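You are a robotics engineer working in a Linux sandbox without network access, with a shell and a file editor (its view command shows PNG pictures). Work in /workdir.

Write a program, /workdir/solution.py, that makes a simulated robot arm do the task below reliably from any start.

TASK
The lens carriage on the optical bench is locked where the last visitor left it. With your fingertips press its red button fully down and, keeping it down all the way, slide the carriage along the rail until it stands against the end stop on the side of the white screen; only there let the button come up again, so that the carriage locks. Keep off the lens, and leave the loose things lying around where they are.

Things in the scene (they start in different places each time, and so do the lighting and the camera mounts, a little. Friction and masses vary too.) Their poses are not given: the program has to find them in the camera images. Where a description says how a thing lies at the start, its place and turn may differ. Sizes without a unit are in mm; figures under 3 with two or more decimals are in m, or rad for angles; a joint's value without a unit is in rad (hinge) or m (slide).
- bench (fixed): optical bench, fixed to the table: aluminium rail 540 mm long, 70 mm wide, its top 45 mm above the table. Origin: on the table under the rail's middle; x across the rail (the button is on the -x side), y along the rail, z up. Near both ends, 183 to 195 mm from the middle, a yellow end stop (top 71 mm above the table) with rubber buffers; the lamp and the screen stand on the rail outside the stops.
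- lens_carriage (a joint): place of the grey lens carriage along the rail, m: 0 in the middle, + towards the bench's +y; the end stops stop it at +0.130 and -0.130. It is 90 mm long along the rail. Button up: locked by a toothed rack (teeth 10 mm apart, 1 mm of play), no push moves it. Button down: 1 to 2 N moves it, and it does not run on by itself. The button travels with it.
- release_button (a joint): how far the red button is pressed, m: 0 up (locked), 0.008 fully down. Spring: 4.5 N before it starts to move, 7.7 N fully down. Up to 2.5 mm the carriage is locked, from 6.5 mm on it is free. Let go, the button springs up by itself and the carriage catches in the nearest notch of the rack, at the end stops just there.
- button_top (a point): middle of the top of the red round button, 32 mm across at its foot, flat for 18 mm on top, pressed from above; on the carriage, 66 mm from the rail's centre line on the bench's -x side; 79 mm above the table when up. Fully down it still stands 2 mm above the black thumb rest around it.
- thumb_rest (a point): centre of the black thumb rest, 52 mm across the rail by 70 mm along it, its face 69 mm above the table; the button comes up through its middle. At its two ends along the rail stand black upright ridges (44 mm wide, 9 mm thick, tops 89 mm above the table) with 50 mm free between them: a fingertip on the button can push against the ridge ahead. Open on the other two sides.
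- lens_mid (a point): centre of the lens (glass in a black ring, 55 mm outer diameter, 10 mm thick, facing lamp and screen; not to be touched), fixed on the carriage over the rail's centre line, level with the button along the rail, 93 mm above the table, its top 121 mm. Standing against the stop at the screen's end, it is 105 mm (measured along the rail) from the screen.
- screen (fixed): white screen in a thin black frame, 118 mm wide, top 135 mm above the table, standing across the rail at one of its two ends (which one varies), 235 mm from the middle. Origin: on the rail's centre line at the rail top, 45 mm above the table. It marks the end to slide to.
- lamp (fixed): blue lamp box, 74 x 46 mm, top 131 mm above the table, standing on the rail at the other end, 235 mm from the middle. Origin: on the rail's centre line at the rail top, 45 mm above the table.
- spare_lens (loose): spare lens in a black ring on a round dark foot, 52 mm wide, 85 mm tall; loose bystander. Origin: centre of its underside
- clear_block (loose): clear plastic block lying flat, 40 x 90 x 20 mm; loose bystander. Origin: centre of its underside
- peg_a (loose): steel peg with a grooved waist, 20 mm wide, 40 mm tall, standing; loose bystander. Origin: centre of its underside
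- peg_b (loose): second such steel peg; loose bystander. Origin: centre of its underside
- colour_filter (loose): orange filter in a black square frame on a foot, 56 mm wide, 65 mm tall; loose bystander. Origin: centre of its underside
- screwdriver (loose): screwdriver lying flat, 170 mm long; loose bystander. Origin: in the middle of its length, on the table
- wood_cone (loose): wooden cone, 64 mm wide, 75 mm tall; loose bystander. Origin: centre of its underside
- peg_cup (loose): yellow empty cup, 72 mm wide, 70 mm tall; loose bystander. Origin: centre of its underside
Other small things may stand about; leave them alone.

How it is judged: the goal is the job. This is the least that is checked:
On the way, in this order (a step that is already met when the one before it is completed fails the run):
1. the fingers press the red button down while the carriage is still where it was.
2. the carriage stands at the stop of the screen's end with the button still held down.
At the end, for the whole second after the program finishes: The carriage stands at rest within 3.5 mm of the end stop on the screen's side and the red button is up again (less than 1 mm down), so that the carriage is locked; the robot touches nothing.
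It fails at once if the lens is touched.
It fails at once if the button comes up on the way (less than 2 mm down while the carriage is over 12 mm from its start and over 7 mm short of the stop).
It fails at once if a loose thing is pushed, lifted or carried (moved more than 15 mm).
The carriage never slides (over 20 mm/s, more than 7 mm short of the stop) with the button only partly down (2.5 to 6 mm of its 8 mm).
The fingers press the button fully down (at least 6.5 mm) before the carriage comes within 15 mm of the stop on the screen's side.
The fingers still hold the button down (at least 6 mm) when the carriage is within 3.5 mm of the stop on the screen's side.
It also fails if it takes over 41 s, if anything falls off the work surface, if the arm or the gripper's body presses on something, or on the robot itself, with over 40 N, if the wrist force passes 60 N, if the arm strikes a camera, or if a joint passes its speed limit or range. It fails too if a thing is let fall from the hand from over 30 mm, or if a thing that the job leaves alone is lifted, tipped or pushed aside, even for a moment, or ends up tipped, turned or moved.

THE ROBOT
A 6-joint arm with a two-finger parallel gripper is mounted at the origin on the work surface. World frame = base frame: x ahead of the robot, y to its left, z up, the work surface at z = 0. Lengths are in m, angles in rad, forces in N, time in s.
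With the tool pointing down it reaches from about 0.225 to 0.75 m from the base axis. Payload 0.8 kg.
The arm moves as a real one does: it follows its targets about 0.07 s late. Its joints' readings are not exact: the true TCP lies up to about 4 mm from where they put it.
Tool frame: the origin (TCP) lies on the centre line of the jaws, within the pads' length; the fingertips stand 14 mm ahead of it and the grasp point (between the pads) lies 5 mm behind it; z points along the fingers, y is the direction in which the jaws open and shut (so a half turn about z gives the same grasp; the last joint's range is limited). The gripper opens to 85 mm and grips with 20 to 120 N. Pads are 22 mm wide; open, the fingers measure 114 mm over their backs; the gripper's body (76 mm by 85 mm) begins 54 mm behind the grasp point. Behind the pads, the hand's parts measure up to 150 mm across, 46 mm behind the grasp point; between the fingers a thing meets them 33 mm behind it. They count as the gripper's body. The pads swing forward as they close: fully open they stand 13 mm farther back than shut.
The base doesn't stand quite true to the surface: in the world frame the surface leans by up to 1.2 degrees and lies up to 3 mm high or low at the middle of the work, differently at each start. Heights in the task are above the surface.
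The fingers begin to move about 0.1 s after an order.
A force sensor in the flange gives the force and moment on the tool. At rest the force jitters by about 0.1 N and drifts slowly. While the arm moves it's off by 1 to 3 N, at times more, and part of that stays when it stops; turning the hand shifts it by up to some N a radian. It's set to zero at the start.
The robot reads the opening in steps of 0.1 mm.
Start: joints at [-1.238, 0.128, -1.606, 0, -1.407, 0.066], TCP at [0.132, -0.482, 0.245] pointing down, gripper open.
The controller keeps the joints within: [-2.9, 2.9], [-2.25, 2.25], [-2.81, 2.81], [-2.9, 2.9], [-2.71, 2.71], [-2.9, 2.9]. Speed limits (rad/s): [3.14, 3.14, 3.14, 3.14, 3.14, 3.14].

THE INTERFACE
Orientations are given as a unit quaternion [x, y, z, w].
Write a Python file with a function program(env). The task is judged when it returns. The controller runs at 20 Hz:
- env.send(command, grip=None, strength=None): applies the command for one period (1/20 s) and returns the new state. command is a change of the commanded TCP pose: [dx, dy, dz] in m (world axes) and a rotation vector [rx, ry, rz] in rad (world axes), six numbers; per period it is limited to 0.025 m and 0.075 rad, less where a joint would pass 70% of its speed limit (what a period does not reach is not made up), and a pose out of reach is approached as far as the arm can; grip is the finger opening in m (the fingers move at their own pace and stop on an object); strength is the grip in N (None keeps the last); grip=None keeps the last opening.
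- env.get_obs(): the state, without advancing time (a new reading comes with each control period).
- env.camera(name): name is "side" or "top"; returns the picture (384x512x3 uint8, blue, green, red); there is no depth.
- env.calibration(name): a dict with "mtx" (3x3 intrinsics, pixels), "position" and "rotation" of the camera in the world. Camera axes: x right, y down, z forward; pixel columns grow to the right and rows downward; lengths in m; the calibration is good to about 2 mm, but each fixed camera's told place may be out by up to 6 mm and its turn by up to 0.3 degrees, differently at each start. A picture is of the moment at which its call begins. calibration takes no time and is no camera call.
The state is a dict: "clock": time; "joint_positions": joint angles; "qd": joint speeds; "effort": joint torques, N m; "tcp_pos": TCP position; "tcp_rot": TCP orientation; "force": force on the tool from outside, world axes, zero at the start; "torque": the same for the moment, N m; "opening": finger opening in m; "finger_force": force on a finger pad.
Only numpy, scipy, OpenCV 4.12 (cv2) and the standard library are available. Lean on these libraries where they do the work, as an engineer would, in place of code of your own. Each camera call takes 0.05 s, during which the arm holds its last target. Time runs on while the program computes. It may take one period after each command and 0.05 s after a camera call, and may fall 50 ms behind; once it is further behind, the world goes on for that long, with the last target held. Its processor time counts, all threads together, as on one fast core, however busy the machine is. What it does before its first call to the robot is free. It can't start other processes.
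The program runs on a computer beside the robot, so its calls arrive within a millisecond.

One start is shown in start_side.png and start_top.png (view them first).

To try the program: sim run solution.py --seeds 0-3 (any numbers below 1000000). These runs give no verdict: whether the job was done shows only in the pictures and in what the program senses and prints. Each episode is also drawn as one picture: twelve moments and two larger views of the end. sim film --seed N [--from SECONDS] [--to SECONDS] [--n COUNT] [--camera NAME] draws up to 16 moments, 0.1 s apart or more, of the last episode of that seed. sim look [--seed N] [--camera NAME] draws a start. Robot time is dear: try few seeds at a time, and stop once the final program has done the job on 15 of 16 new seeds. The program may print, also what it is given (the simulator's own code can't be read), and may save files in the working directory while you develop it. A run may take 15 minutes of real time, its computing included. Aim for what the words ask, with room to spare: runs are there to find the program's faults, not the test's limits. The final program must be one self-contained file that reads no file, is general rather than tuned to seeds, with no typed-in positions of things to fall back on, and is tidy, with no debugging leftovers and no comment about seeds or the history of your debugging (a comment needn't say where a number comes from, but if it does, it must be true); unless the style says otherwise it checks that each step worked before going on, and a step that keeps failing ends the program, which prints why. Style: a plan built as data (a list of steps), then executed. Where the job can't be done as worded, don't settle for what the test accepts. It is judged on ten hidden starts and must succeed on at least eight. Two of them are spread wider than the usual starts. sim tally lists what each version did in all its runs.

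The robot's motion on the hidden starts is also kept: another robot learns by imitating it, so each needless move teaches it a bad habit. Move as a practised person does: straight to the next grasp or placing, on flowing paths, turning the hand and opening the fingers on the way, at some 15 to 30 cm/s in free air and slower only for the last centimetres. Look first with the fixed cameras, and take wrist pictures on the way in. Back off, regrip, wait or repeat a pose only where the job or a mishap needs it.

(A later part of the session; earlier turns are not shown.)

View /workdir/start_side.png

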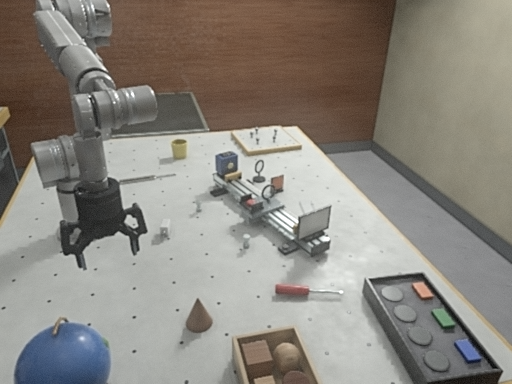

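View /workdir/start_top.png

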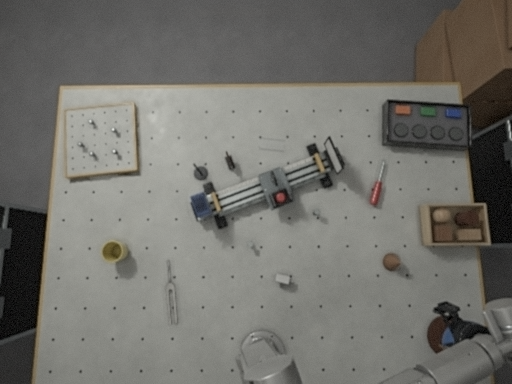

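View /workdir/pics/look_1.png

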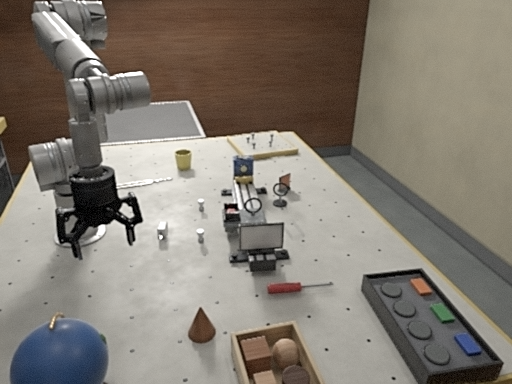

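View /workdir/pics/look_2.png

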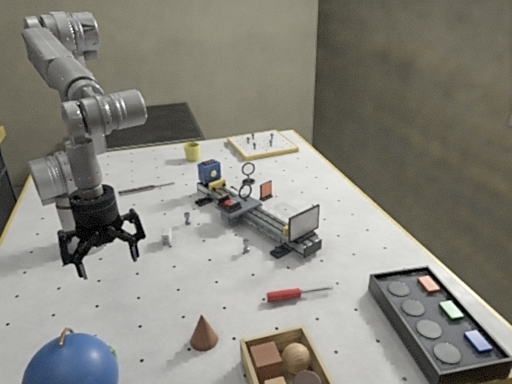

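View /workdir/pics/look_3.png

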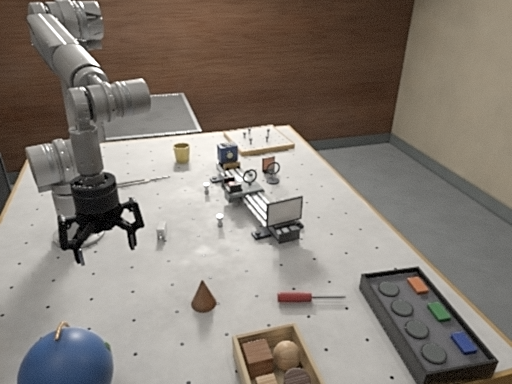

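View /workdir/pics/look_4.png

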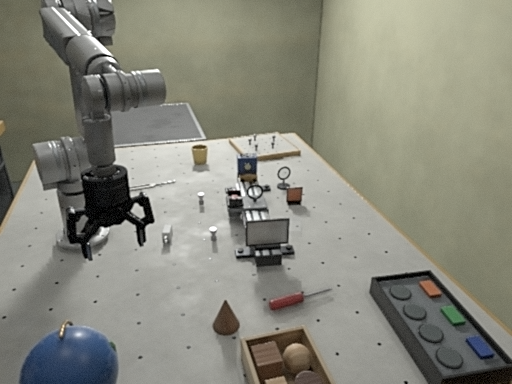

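```bash
cd /workdir; mkdir -p data; cat > cap.py <<'E'
import pickle,os,numpy as np
def program(env):
    d={n:(env.camera(n),env.calibration(n)) for n in('top','side')}
    d['obs']=env.get_obs()
    k=len(os.listdir('data'))
    import hashlib
    h=hashlib.md5(d['top'][0].tobytes()).hexdigest()[:6]
    pickle.dump(d,open(f'data/{h}.pkl','wb'))
    print(h,d['top'][1],d['side'][1],d['obs'])
E
sim run cap.py --seeds 0-3; ls data; sim tally
```

```bash
cd /workdir; mkdir -p looks; for s in $(seq 0 39); do p=$(sim look --seed $s --camera top | sed 's/picture: //'); mv $p looks/top_$s.png; done; python3 -c "
import cv2,numpy as np
im=[cv2.imread(f'looks/top_{s}.png')[90:300,120:420] for s in range(30)]
cv2.imwrite('z.png',np.vstack([np.hstack(im[i*5:i*5+5]) for i in range(6)]))"
```

View /workdir/z.png

```text
seed 0: ran (1.4 s)
  peaks (forces smoothed over 0.04 s; joint_speed as a share of its limit): {'wrist_N': 0.03, 'joint_speed': 0.0}
  printed:
    1109e7 {'mtx': array([[342.2439782 ,   0.        , 258.33742763],
           [  0.        , 342.2439782 , 190.82743637],
           [  0.        ,   0.        ,   1.        ]]), 'position': array([ 0.35888048, -0.00795013,  1.20985931]), 'rotation': array([-0.70165928,  0.70736897, -0.05729575,  0.06340818])} {'mtx': array([[414.81048624,   0.        , 255.40160122],
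           [  0.        , 414.81048624, 189.53971645],
           [  0.        ,   0.        ,   1.        ]]), 'position': array([ 0.23192364, -1.1799528 ,  0.69170169]), 'rotation': array([ 0.84241564, -0.11084536,  0.0714882 , -0.52243528])} {'clock': 0.1, 'joint_positions': array([-1.23830410e+00,  1.28626709e-01, -1.60731795e+00,  1.45183251e-04,
           -1.40700214e+00,  6.58991670e-02]), 'qd': array([ 1.41027331e-03, -4.21866741e-04, -4.27090355e-04,  4.64137039e-05,
            1.03046050e-03,  2.76747511e-03]), 'effort': array([-9.72849335e-02, -1.54405405e+01,  1.27254657e+01, -5.14992179e-01,
           -3.21998667e-03,  6.24809160e-03]), 'tcp_pos': array([ 0.1317392, -0.481994 ,  0.244652 ]), 'tcp_rot': array([ 7.94863447e-01, -6.06787967e-01, -5.24375929e-04, -4.34267275e-04]), 'force': array([-0.0160955 , -0.18583574,  0.09083671]), 'torque': array([-0.00185275,  0.00325286, -0.00603189]), 'finger_force': 0.0, 'opening': 0.0854}
seed 1: ran (1.4 s)
  peaks (forces smoothed over 0.04 s; joint_speed as a share of its limit): {'wrist_N': 0.02, 'joint_speed': 0.0}
  printed:
    fcb1d6 {'mtx': array([[342.2439782 ,   0.        , 258.33742763],
           [  0.        , 342.2439782 , 190.82743637],
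           [  0.        ,   0.        ,   1.        ]]), 'position': array([0.36133314, 0.01743958, 1.23143284]), 'rotation': array([-0.69761086,  0.71182304, -0.05720966,  0.05808706])} {'mtx': array([[414.81048624,   0.        , 255.40160122],
           [  0.        , 414.81048624, 189.53971645],
           [  0.        ,   0.        ,   1.        ]]), 'position': array([ 0.24317545, -1.15706208,  0.7228353 ]), 'rotation': array([ 0.84706548, -0.13039163,  0.05496102, -0.51230594])} {'clock': 0.1, 'joint_positions': array([-1.23830618e+00,  1.28229729e-01, -1.60728015e+00,  1.15114979e-04,
           -1.40698177e+00,  6.58670891e-02]), 'qd': array([ 5.18565981e-05, -2.34834574e-04,  6.90496772e-04,  9.95053181e-04,
           -2.50609737e-05, -5.98046812e-04]), 'effort': array([ 2.44359047e-01, -1.77215631e+01,  1.26953561e+01, -4.74622847e-01,
            3.47436460e-03,  9.03543206e-03]), 'tcp_pos': array([ 0.1317369 , -0.48201674,  0.24486831]), 'tcp_rot': array([ 7.94874152e-01, -6.06774156e-01, -3.43004573e-04, -2.96004705e-04]), 'force': array([ 0.29019592, -0.04306584,  0.07831895]), 'torque': array([ 0.00777138,  0.0092397 , -0.00452421]), 'finger_force': 0.0, 'opening': 0.0854}
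seed 2: ran (1.4 s)
  peaks (forces smoothed over 0.04 s; joint_speed as a share of its limit): {'wrist_N': 0.02, 'joint_speed': 0.0}
  printed:
    2e2ce9 {'mtx': array([[342.2439782 ,   0.        , 258.33742763],
           [  0.        , 342.2439782 , 190.82743637],
           [  0.        ,   0.        ,   1.        ]]), 'position': array([0.34804765, 0.01593626, 1.23251913]), 'rotation': array([ 0.7097364 , -0.69876876,  0.06747212, -0.05868547])} {'mtx': array([[414.81048624,   0.        , 255.40160122],
           [  0.        , 414.81048624, 189.53971645],
           [  0.        ,   0.        ,   1.        ]]), 'position': array([ 0.22496449, -1.16403674,  0.72033771]), 'rotation': array([ 0.848425  , -0.11568456,  0.07635208, -0.51084485])} {'clock': 0.1, 'joint_positions': array([-1.23830020e+00,  1.28615388e-01, -1.60730917e+00,  1.10030672e-04,
           -1.40699974e+00,  6.59170948e-02]), 'qd': array([-0.00151182,  0.00157616, -0.00218455, -0.00139404, -0.0009503 ,
           -0.00076172]), 'effort': array([-1.39338323e-01, -1.54216304e+01,  1.27357833e+01, -5.20177634e-01,
            1.39742130e-03,  1.27670529e-02]), 'tcp_pos': array([ 0.13173298, -0.4820007 ,  0.24466313]), 'tcp_rot': array([ 7.94860944e-01, -6.06791261e-01, -5.24599700e-04, -4.13591841e-04]), 'force': array([ 0.07799193, -0.09767323, -0.25871786]), 'torque': array([ 0.00707233, -0.00736332,  0.00228341]), 'finger_force': 0.0, 'opening': 0.0854}
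seed 3: ran (1.4 s)
  peaks (forces smoothed over 0.04 s; joint_speed as a share of its limit): {'wrist_N': 0.02, 'joint_speed': 0.0}
  printed:
    5837e0 {'mtx': array([[342.2439782 ,   0.        , 258.33742763],
           [  0.        , 342.2439782 , 190.82743637],
           [  0.        ,   0.        ,   1.        ]]), 'position': array([0.34097086, 0.00915838, 1.22837495]), 'rotation': array([ 0.71252958, -0.69676023,  0.05326757, -0.06316127])} {'mtx': array([[414.81048624,   0.        , 255.40160122],
           [  0.        , 414.81048624, 189.53971645],
           [  0.        ,   0.        ,   1.        ]]), 'position': array([ 0.19743951, -1.15232467,  0.68701683]), 'rotation': array([ 0.84341569, -0.10953529,  0.08397589, -0.51923024])} {'clock': 0.1, 'joint_positions': array([-1.23828730e+00,  1.28619264e-01, -1.60730268e+00,  1.46588033e-04,
           -1.40701351e+00,  6.59204892e-02]), 'qd': array([ 0.00069843, -0.0008059 , -0.00024842,  0.00147984,  0.00085391,
            0.00086201]), 'effort': array([-3.25740826e-01, -1.56438000e+01,  1.26827520e+01, -5.30869223e-01,
           -2.20677244e-02, -1.23651751e-02]), 'tcp_pos': array([ 0.13174843, -0.48199381,  0.24466256]), 'tcp_rot': array([ 7.94862010e-01, -6.06789856e-01, -5.19277859e-04, -4.31697783e-04]), 'force': array([-0.14373123, -0.01399984, -0.07908726]), 'torque': array([ 0.00939705, -0.0015402 , -0.01186949]), 'finger_force': 0.0, 'opening': 0.0854}
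4 run
1109e7.pkl
2e2ce9.pkl
5837e0.pkl
fcb1d6.pkl
version 1, cap.py: 4 runs, on seeds 0-3; peak wrist force 0 N, highest fall 0 mm, largest shift of a thing to be left alone 0 mm
The program as it stands hasn't run.
```

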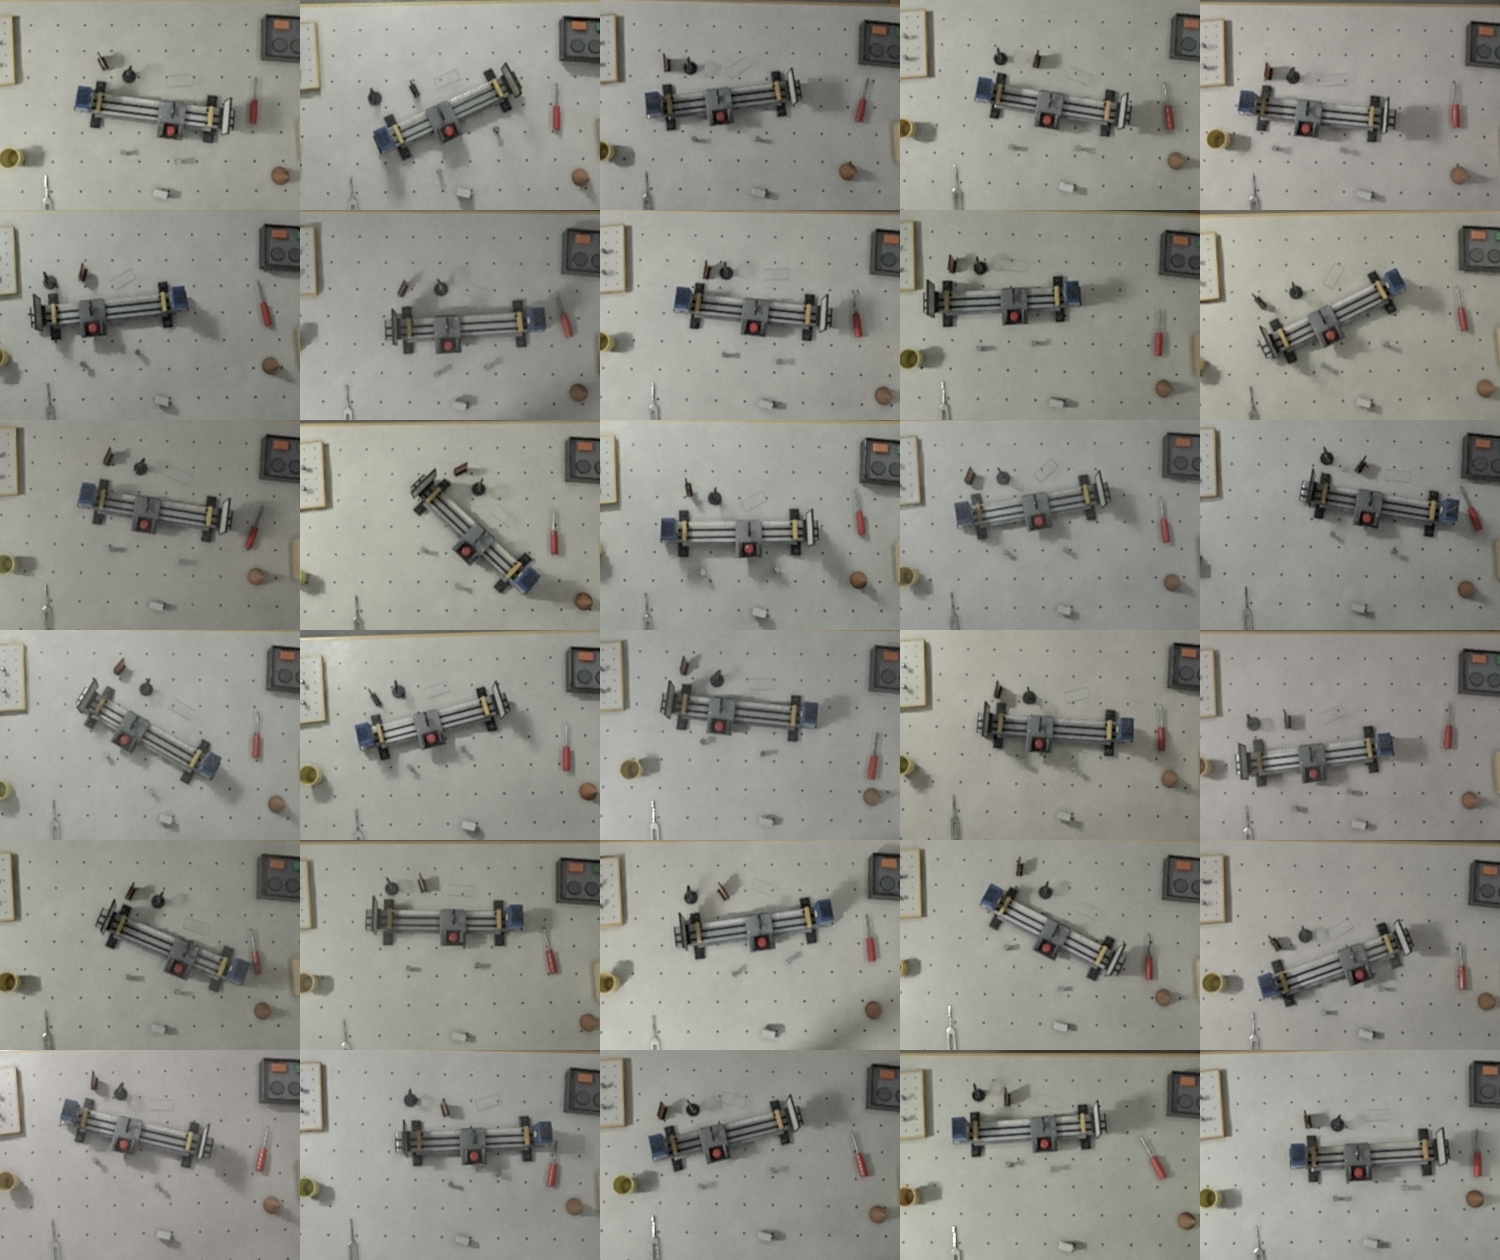

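```bash
cd /workdir; cat > an.py <<'E'
import pickle,cv2,numpy as np
from scipy.spatial.transform import Rotation as R
def proj(P,c):
    q=(P-c['position'])@R.from_quat(c['rotation']).as_matrix()
    u=q@c['mtx'].T
    return u[...,:2]/u[...,2:]
def back(uv,c,z):
    d=np.c_[uv,np.ones(len(uv))]@np.linalg.inv(c['mtx']).T@R.from_quat(c['rotation']).as_matrix().T
    return c['position']+d*((z-c['position'][2])/d[:,2])[:,None]
if __name__=='__main__':
  for h in ['1109e7','fcb1d6','2e2ce9','5837e0']:
    d=pickle.load(open(f'data/{h}.pkl','rb'))
    im,c=d['top']
    g=cv2.cvtColor(im,cv2.COLOR_BGR2GRAY).astype(np.float32)
    b=cv2.medianBlur(g.astype(np.uint8),7).astype(np.float32)
    f=(b-g)/b
    n,l,st,ce=cv2.connectedComponentsWithStats((f>0.15).astype(np.uint8))
    pts=[]
    for i in range(1,n):
        if st[i,4]<=9 and st[i,2]<=3 and st[i,3]<=3 and f[l==i].max()>.3:
            x,y=np.round(ce[i]).astype(int)
            if 3<x<508 and 3<y<380:
                w=np.clip(f[y-2:y+3,x-2:x+3]-.04,0,None);yy,xx=np.mgrid[y-2:y+3,x-2:x+3]
                pts.append([(w*xx).sum()/w.sum(),(w*yy).sum()/w.sum()])
    P=back(np.array(pts),c,0)
    m=(abs(P[:,1])<.35)&(P[:,0]>.15)&(P[:,0]<.8)
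    Q=P[m][:,:2]
    ph=np.exp(2j*np.pi*Q/0.1).mean(0)
    print(h,len(Q),abs(ph),np.angle(ph)/2/np.pi*100)
    if h=='1109e7': print(np.round(Q[np.lexsort((Q[:,1],np.round(Q[:,0],1)))]*1000,1))
E
python3 an.py
python3 -c "
import cv2,numpy as np
out=[]
for s in [4,6,9,14,20,26]:
    im=cv2.imread(f'looks/top_{s}.png')[120:270,160:400]
    f=cv2.GaussianBlur(im.astype(np.float32),(0,0),.6); b,g,r=cv2.split(f); t=f.sum(2)+30
    ch=[(r-np.maximum(g,b))/t,(np.minimum(r,g)-b)/t,(b-np.maximum(r,g))/t]
    out.append(np.hstack([im]+[cv2.cvtColor(np.clip(c*1200,0,255).astype(np.uint8),8) for c in ch]))
cv2.imwrite('z.png',cv2.resize(np.vstack(out),None,fx=1.7,fy=1.7))"
```

View /workdir/z.png

```text
1109e7 42 [0.9767877  0.95131713] [-45.1865443   1.6226003]
[[ 1.533e+02 -2.981e+02]
 [ 1.538e+02 -1.978e+02]
 [ 1.539e+02 -9.790e+01]
 [ 1.538e+02  2.600e+00]
 [ 1.540e+02  1.027e+02]
 [ 1.539e+02  2.036e+02]
 [ 2.537e+02 -2.983e+02]
 [ 2.534e+02 -1.985e+02]
 [ 2.545e+02  2.000e+00]
 [ 2.545e+02  1.024e+02]
 [ 2.546e+02  2.033e+02]
 [ 2.546e+02  3.053e+02]
 [ 3.537e+02 -2.987e+02]
 [ 3.542e+02 -1.987e+02]
 [ 3.547e+02 -9.890e+01]
 [ 3.548e+02  1.400e+00]
 [ 3.551e+02  1.021e+02]
 [ 3.554e+02  2.025e+02]
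 [ 3.558e+02  3.036e+02]
 [ 5.327e+02 -2.429e+02]
 [ 4.558e+02 -1.991e+02]
 [ 4.551e+02  1.400e+00]
 [ 4.554e+02  1.017e+02]
 [ 4.561e+02  2.025e+02]
 [ 4.563e+02  3.033e+02]
 [ 5.539e+02 -2.997e+02]
 [ 5.563e+02 -1.997e+02]
 [ 5.571e+02  3.035e+02]
 [ 6.536e+02 -2.995e+02]
 [ 6.543e+02 -1.990e+02]
 [ 6.552e+02 -9.950e+01]
 [ 6.565e+02  7.000e-01]
 [ 6.569e+02  1.008e+02]
 [ 6.576e+02  2.017e+02]
 [ 6.581e+02  3.024e+02]
 [ 7.540e+02 -2.996e+02]
 [ 7.551e+02 -1.999e+02]
 [ 7.555e+02 -9.950e+01]
 [ 7.557e+02  7.000e-01]
 [ 7.574e+02  1.008e+02]
 [ 7.575e+02  2.016e+02]
 [ 7.580e+02  3.020e+02]]
fcb1d6 34 [0.88403592 0.90945331] [45.47544909  9.44097313]
2e2ce9 42 [0.95587895 0.99888289] [-42.66413766   1.32649968]
5837e0 41 [0.96724581 0.99211306] [-48.87295138  -3.58880352]
```

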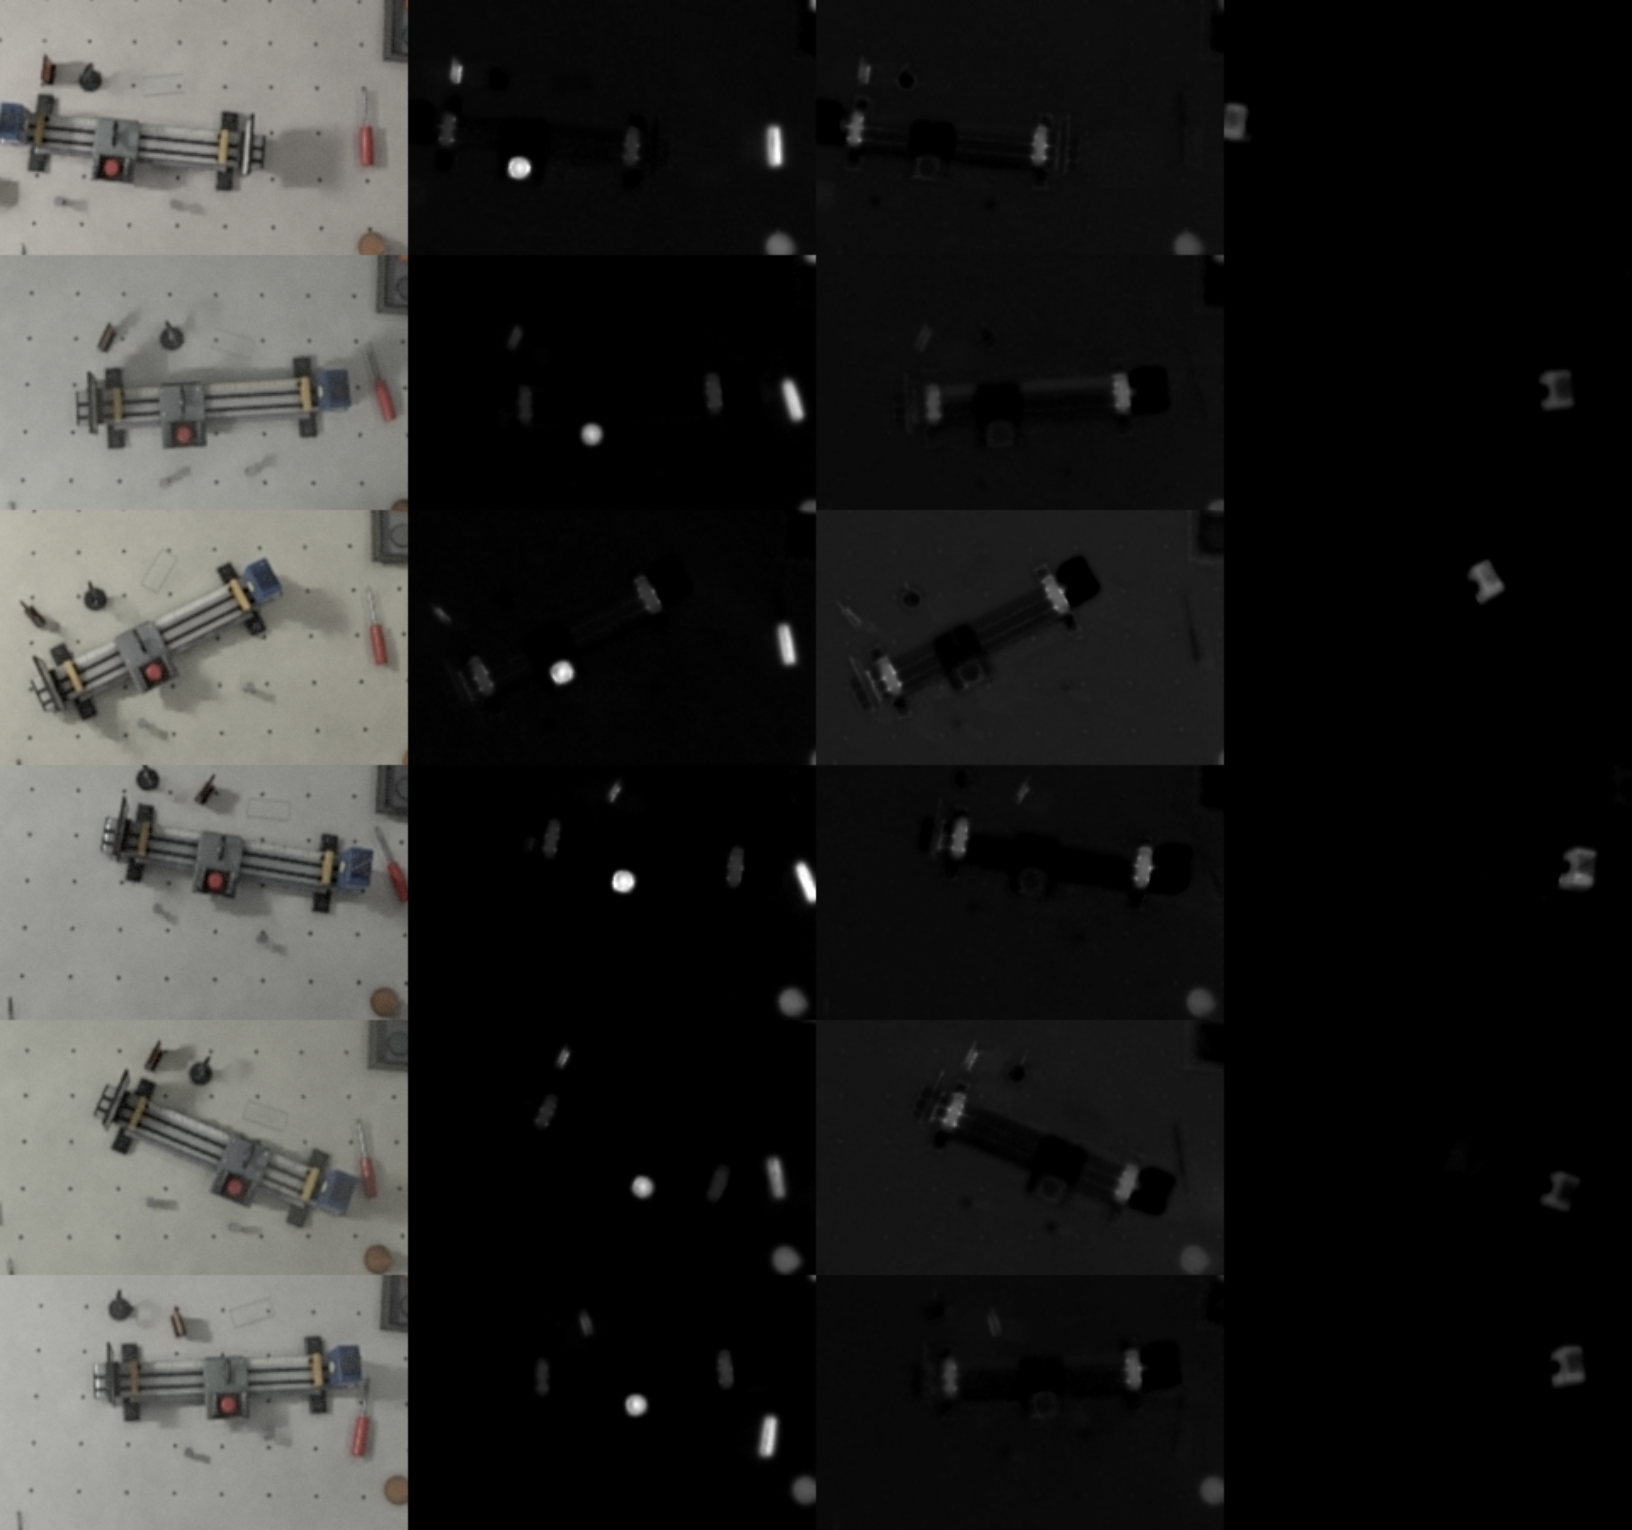

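```bash
cd /workdir; cat > an2.py <<'E'
from an import *
out=[]
for h in ['1109e7','fcb1d6','2e2ce9','5837e0']:
    d=pickle.load(open(f'data/{h}.pkl','rb'))
    im,c=d['top']; row=[]
    for P in ([0,0,0],d['obs']['tcp_pos']):
        u=proj(np.array(P,float),c); x,y=int(u[0])-45,min(int(u[1])-40,384-70)
        z=cv2.resize(im[y:y+70,x:x+90],None,fx=6,fy=6,interpolation=cv2.INTER_CUBIC)
        z=np.clip(z*1.5,0,255).astype(np.uint8)
        cv2.circle(z,(int((u[0]-x+.5)*6),int((u[1]-y+.5)*6)),3,(0,0,255),-1); row.append(z)
    im,c=d['side'];u=proj(d['obs']['tcp_pos'],c); x,y=int(u[0])-45,int(u[1])-50
    z=cv2.resize(im[y:y+70,x:x+90],None,fx=6,fy=6,interpolation=cv2.INTER_CUBIC)
    cv2.circle(z,(int((u[0]-x+.5)*6),int((u[1]-y+.5)*6)),3,(0,0,255),-1); row.append(z)
    out.append(np.hstack(row))
cv2.imwrite('z.png',np.vstack(out))
E
python3 an2.py
```

View /workdir/z.png

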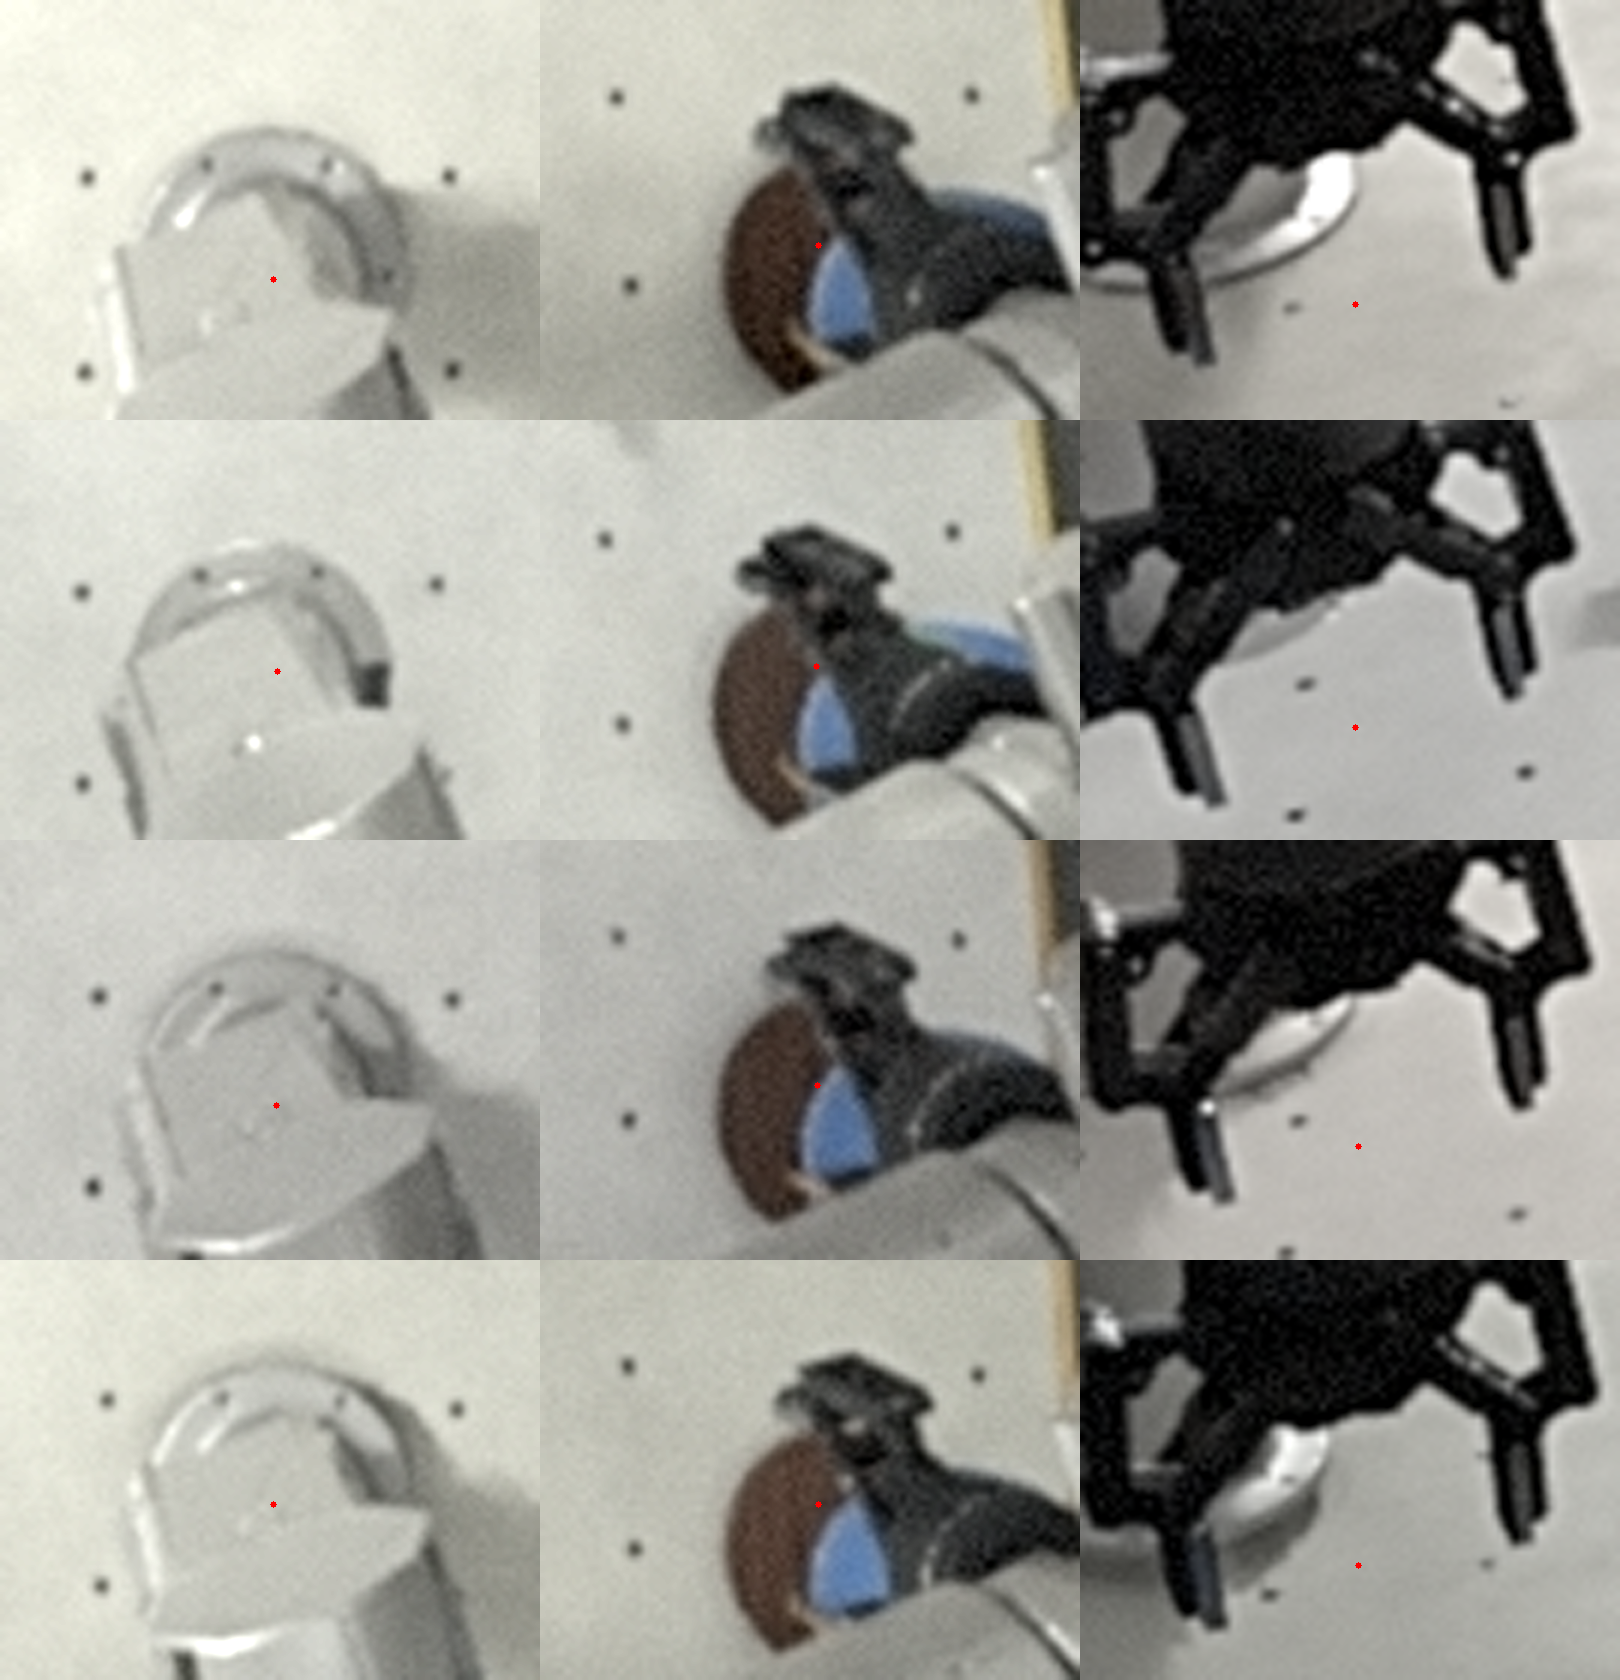

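```bash
cd /workdir; for s in $(seq 40 79); do p=$(sim look --seed $s --camera top | sed 's/picture: //'); mv $p looks/top_$s.png; done
cat > truth.py <<'E'
from an import *
d=pickle.load(open('data/1109e7.pkl','rb')); c0=d['top'][1]
def dots(im,th=.15,pk=.3):
    g=cv2.cvtColor(im,cv2.COLOR_BGR2GRAY).astype(np.float32)
    b=cv2.medianBlur(g.astype(np.uint8),7).astype(np.float32)+1
    f=(b-g)/b
    n,l,st,ce=cv2.connectedComponentsWithStats((f>th).astype(np.uint8));pts=[]
    for i in range(1,n):
        x,y=np.round(ce[i]).astype(int)
        if st[i,2]<=3 and st[i,3]<=3 and 3<x<508 and 3<y<380 and f[y-1:y+2,x-1:x+2].max()>pk:
            w=np.clip(f[y-2:y+3,x-2:x+3]-.04,0,None);yy,xx=np.mgrid[y-2:y+3,x-2:x+3]
            pts.append([(w*xx).sum()/w.sum(),(w*yy).sum()/w.sum()])
    return np.array(pts)
out={};B=[]
for s in range(80):
    im=cv2.imread(f'looks/top_{s}.png');u=dots(im)
    P=back(u,c0,0)[:,:2]; m=(abs(P[:,1])<.35)&(P[:,0]>.0)&(P[:,0]<.8)
    best=None
    for a in np.arange(-.04,.041,.005):
      for k in np.arange(.97,1.031,.01):
        Q=(P-[.15,0])@np.array([[np.cos(a),-np.sin(a)],[np.sin(a),np.cos(a)]])*k
        ph=np.exp(2j*np.pi*Q[m]/.1).mean(0)
        if best is None or abs(ph).sum()>best[0]: best=(abs(ph).sum(),Q-np.angle(ph)/2/np.pi*.1)
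    Q=best[1];G=np.round(Q/.1)*.1;m=(np.linalg.norm(Q-G,axis=1)<.012)&(abs(G[:,1])<.55)&(G[:,0]<.65)
    G=np.c_[G+[.15,0],np.zeros(len(G))]
    ok,r,t,inl=cv2.solvePnPRansac(G[m],u[m],c0['mtx'],None,reprojectionError=1.2)
    Rm=cv2.Rodrigues(r)[0].T
    c=dict(mtx=c0['mtx'],position=(-Rm@t).ravel(),rotation=R.from_matrix(Rm).as_quat())
    out[s]=c
    W=back(dots(im,.08,.12),c,.01)
    b=[W[np.argmin(np.linalg.norm(W[:,:2]-p,axis=1))][:2] for p in([.06,.03],[.06,-.03])]
    B.append(np.ravel(b))
    print(s,len(inl),c['position'].round(3),(np.ravel(b)*1000).round(1))
print(np.median(B,0))
pickle.dump(out,open('truth.pkl','wb'))
E
python3 truth.py
```

```text
0 12 [0.335 0.008 1.205] [ 59.6  34.1  59.5 -31.7]
1 11 [0.788 0.013 1.149] [ 13.1 -36.9  13.1 -36.9]
2 13 [0.353 0.032 1.23 ] [ 56.8  33.7   9.8 -37.3]
3 16 [0.364 0.016 1.232] [ 54.7  34.5  56.3 -33.4]
4 12 [ 0.309 -0.002  1.233] [ 18.2  74.6  54.1 -98.6]
5 14 [0.369 0.025 1.222] [ 55.2 -32.2  55.2 -32.2]
6 12 [ 3.83e-01 -1.00e-03  1.22e+00] [ 13.5 -25.   32.5 -44.2]
7 15 [0.35  0.009 1.213] [ 57.1  33.9  56.2 -31.7]
8 14 [0.361 0.029 1.222] [ 17.9 -35.6  17.9 -35.6]
9 13 [0.383 0.013 1.232] [ 57.2 -32.6  57.2 -32.6]
10 16 [0.386 0.008 1.239] [ 59.   34.   59.2 -32. ]
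11 12 [0.624 0.042 1.218] [247.2  -0.4 247.2  -0.4]
12 12 [0.368 0.022 1.223] [ 56.   32.8  57.3 -32.7]
13 15 [0.366 0.007 1.232] [18.1 68.3 18.1 68.3]
14 17 [0.379 0.01  1.224] [ 56.   33.2  55.9 -32.2]
15 13 [0.343 0.017 1.232] [ 56.5  32.9  58.8 -33.9]
16 14 [ 0.366 -0.005  1.23 ] [-21.9  65.1 -55.  -59.9]
17 17 [0.379 0.022 1.219] [ 58.1  33.8  57.9 -33.4]
18 16 [3.550e-01 1.000e-03 1.235e+00] [ 74.1 -19.   74.1 -19. ]
19 11 [0.726 0.006 1.172] [ 20.6  35.3  19.4 -35. ]
20 16 [0.367 0.032 1.23 ] [56.7 33.7 56.7 33.7]
21 14 [0.373 0.03  1.214] [-39.1 -99.2 -39.1 -99.2]
22 16 [0.361 0.009 1.203] [ 46.7 -58.2  46.7 -58.2]
23 15 [0.369 0.022 1.24 ] [57.5 33.2 57.5 33.2]
24 11 [0.412 0.03  1.218] [ 54.8  33.8  54.2 -32.7]
25 16 [0.373 0.002 1.242] [ 58.9 -33.1  58.9 -33.1]
26 15 [0.388 0.029 1.24 ] [ 57.2  33.3  56.2 -31.8]
27 15 [0.324 0.029 1.231] [59.  33.5  5.7 -5.5]
28 17 [0.385 0.007 1.235] [ 57.1  34.5  54.9 -31.9]
29 14 [0.365 0.    1.212] [151.9 198.2 251.1  98.9]
30 12 [ 3.50e-01 -1.00e-03  1.21e+00] [ 57.1 -33.2  57.1 -33.2]
31 13 [0.372 0.027 1.233] [54.6 34.1 54.6 34.1]
32 17 [0.371 0.006 1.214] [ 56.6  33.7  56.5 -32.4]
33 13 [0.375 0.009 1.205] [ 14.1 -30.8  14.1 -30.8]
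34 13 [0.351 0.028 1.238] [ 58.4 -33.   58.4 -33. ]
35 13 [0.356 0.004 1.203] [ 60.  -32.9  60.  -32.9]
36 15 [0.376 0.029 1.217] [-11.3 -51.3 -11.3 -51.3]
37 13 [0.35  0.034 1.21 ] [ 58.8  34.6  19.5 -57.3]
38 14 [0.37  0.024 1.226] [54.2 32.5 56.1 15.4]
39 12 [0.378 0.017 1.24 ] [ 55.   34.   55.2 -33.6]
40 13 [0.363 0.022 1.227] [ 44.3 -35.1  44.3 -35.1]
41 14 [0.354 0.009 1.207] [ 57.1  33.6   0.6 -50.8]
42 10 [0.366 0.031 1.216] [ 57.3  33.3  56.1 -30.9]
43 14 [0.399 0.005 1.203] [ 14.7 -19.5  14.7 -19.5]
44 13 [0.376 0.017 1.227] [55.4 33.  55.4 33. ]
45 14 [0.357 0.013 1.209] [ 58.2  33.9  55.9 -31.9]
46 16 [0.393 0.015 1.232] [ 55.2  34.2  55.8 -32.9]
47 16 [0.374 0.005 1.211] [ 57.2  33.5  60.6 -32.7]
48 15 [0.37  0.009 1.216] [ 55.2  34.2  56.1 -32.8]
49 14 [ 3.610e-01 -1.000e-03  1.221e+00] [ 58.6 -32.6  58.6 -32.6]
50 13 [3.670e-01 1.000e-03 1.202e+00] [ 14.1 -20.6  14.1 -20.6]
51 13 [0.388 0.021 1.233] [ 55.1  33.8  13.6 -34.9]
52 14 [0.342 0.029 1.223] [-41.6  55.5 -19.4 -58.6]
53 13 [0.378 0.022 1.219] [ 51.8  99.7  -4.8 -40.9]
54 11 [0.358 0.031 1.226] [ 59.7 -32.5  59.7 -32.5]
55 16 [0.353 0.018 1.24 ] [  2.  -64.9   2.  -64.9]
56 16 [ 3.610e-01 -1.000e-03  1.237e+00] [58.2 35.  58.2 35. ]
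57 12 [0.354 0.02  1.218] [ 57.2  33.2  32.5 -82.1]
58 12 [4.000e-01 1.000e-03 1.227e+00] [ 56.   33.   53.4 -32.3]
59 12 [0.377 0.019 1.208] [ 55.5  33.4  56.2 -32.9]
60 13 [ 0.376 -0.004  1.237] [  7.5 -73.    7.5 -73. ]
61 13 [0.349 0.005 1.221] [ 55.8  34.1  54.6 -31.7]
62 16 [0.371 0.02  1.24 ] [57.3 34.6 57.3 34.6]
63 14 [0.379 0.021 1.209] [59.6 34.1 59.6 34.1]
64 13 [0.338 0.006 1.201] [ 16.5  69.   60.6 -31.7]
65 16 [0.365 0.007 1.205] [ 57.8  33.7  57.8 -32.6]
66 16 [0.358 0.019 1.213] [ 57.7 -32.1  57.7 -32.1]
67 12 [0.378 0.006 1.214] [ 55.8 -32.7  55.8 -32.7]
68 10 [0.403 0.005 1.208] [53.9 34.3 53.9 34.3]
69 16 [0.376 0.007 1.232] [ 56.3  33.1  56.3 -32.9]
70 12 [0.393 0.004 1.223] [ 54.3  34.3  52.  -32. ]
71 15 [0.39  0.02  1.223] [54.7 33.5 54.7 33.5]
72 10 [0.368 0.016 1.209] [ 59.1 -32.5  59.1 -32.5]
73 13 [0.319 0.007 1.233] [  53.7  197.2  -71.  -108.8]
74 13 [0.354 0.008 1.203] [ 58.8 -31.9  58.8 -31.9]
75 18 [0.378 0.007 1.24 ] [ 57.2  33.6  56.7 -32. ]
76 18 [0.367 0.014 1.206] [ 57.1 -32.2  57.1 -32.2]
77 12 [0.367 0.019 1.233] [ 57.9  34.2  58.  -48.2]
78 13 [0.361 0.028 1.205] [ 58.9 -32.7  58.9 -32.7]
79 13 [0.366 0.005 1.209] [ 55.8  33.8  55.1 -32.5]
[ 0.05617954  0.03344476  0.05591321 -0.03258218]
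```

```bash
cd /workdir; python3 - <<'E'
s=open('truth.py').read()
a=s.index("    ok,r,t,inl");b=s.index("    out[s]=c")
s=s[:a]+'''    from scipy.optimize import least_squares
    mk=lambda x:dict(mtx=c0['mtx'],position=np.array([.36,.015,1.22])+x[:3],rotation=(R.from_rotvec(x[3:6])*R.from_quat(c0['rotation'])).as_quat())
    r=least_squares(lambda x:np.r_[(proj(G[m],mk(x))-u[m]).ravel(),x[:3]*10],np.zeros(6))
    r=least_squares(lambda x:np.r_[(proj(G[m],mk(x))-u[m]).ravel(),x[:3]*10],r.x,loss='cauchy',f_scale=.4)
    c=mk(r.x);inl=np.where(abs(r.fun)<.6)[0]
'''+s[b:]
s=s.replace("print(s,len(inl)","if s<20: print(s,m.sum(),np.median(abs(r.fun)).round(2),len(inl)")
open('truth.py','w').write(s)
E
python3 truth.py
cat > an3.py <<'E'
from an import *
T=pickle.load(open('truth.pkl','rb'));o=[]
X,Y=np.meshgrid(np.arange(.095,-.005,-.0008),np.arange(.09,-.09,-.0008),indexing='ij')
for s in range(80):
    im=cv2.imread(f'looks/top_{s}.png')
    u=proj(np.stack([X,Y,X*0+.01],-1),T[s]).astype(np.float32)
    z=cv2.remap(im,u[...,0],u[...,1],cv2.INTER_CUBIC);o.append(np.clip(z*(170/np.median(z)),0,255).astype(np.uint8))
cv2.imwrite('z.png',np.vstack([np.hstack(o[i*8:i*8+8]) for i in range(10)]))
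E
python3 an3.py
```

View /workdir/z.png

```text
0 77 0.04 157 [0.352 0.006 1.205] [ 58.7  34.   58.6 -32. ]
1 78 0.04 159 [0.343 0.012 1.23 ] [ 60.6 -32.4  60.6 -32.4]
2 73 0.04 148 [0.349 0.033 1.23 ] [ 57.   33.7  10.1 -37.2]
3 80 0.05 162 [0.364 0.016 1.231] [ 54.8  34.5  56.4 -33.5]
4 72 0.05 147 [0.343 0.003 1.235] [ 16.1  75.2  52.4 -99.4]
5 77 0.05 156 [0.349 0.027 1.221] [ 56.4 -32.1  56.4 -32.1]
6 74 0.03 151 [ 3.80e-01 -1.00e-03  1.22e+00] [ 13.8 -25.   32.8 -44.2]
7 75 0.04 153 [0.342 0.008 1.213] [ 57.5  33.8  56.6 -31.7]
8 68 0.04 139 [0.371 0.028 1.222] [ 17.3 -35.7  17.3 -35.7]
9 77 0.04 157 [0.344 0.013 1.233] [ 59.2 -32.2  59.2 -32.2]
10 72 0.04 147 [0.376 0.011 1.239] [ 59.4  34.   59.6 -31.9]
11 75 0.04 150 [0.35  0.009 1.238] [2.51e+02 2.00e-01 2.51e+02 2.00e-01]
12 73 0.04 146 [0.362 0.023 1.223] [ 56.1  32.7  57.4 -32.7]
13 77 0.04 157 [0.375 0.01  1.232] [17.6 68.4 17.6 68.4]
14 75 0.03 153 [0.374 0.01  1.224] [ 56.3  33.1  56.2 -32.2]
15 71 0.04 145 [0.344 0.02  1.232] [ 56.6  33.1  58.9 -33.7]
16 74 0.03 151 [ 0.356 -0.006  1.229] [-21.   65.  -53.9 -59.6]
17 77 0.04 157 [0.381 0.024 1.219] [ 58.   33.9  57.8 -33.3]
18 81 0.04 164 [0.36  0.    1.236] [ 73.7 -19.2  73.7 -19.2]
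19 75 0.04 153 [0.37  0.006 1.231] [ 56.4  33.1  55.4 -32. ]
[ 0.05676929  0.03331415  0.05648972 -0.03234691]
```

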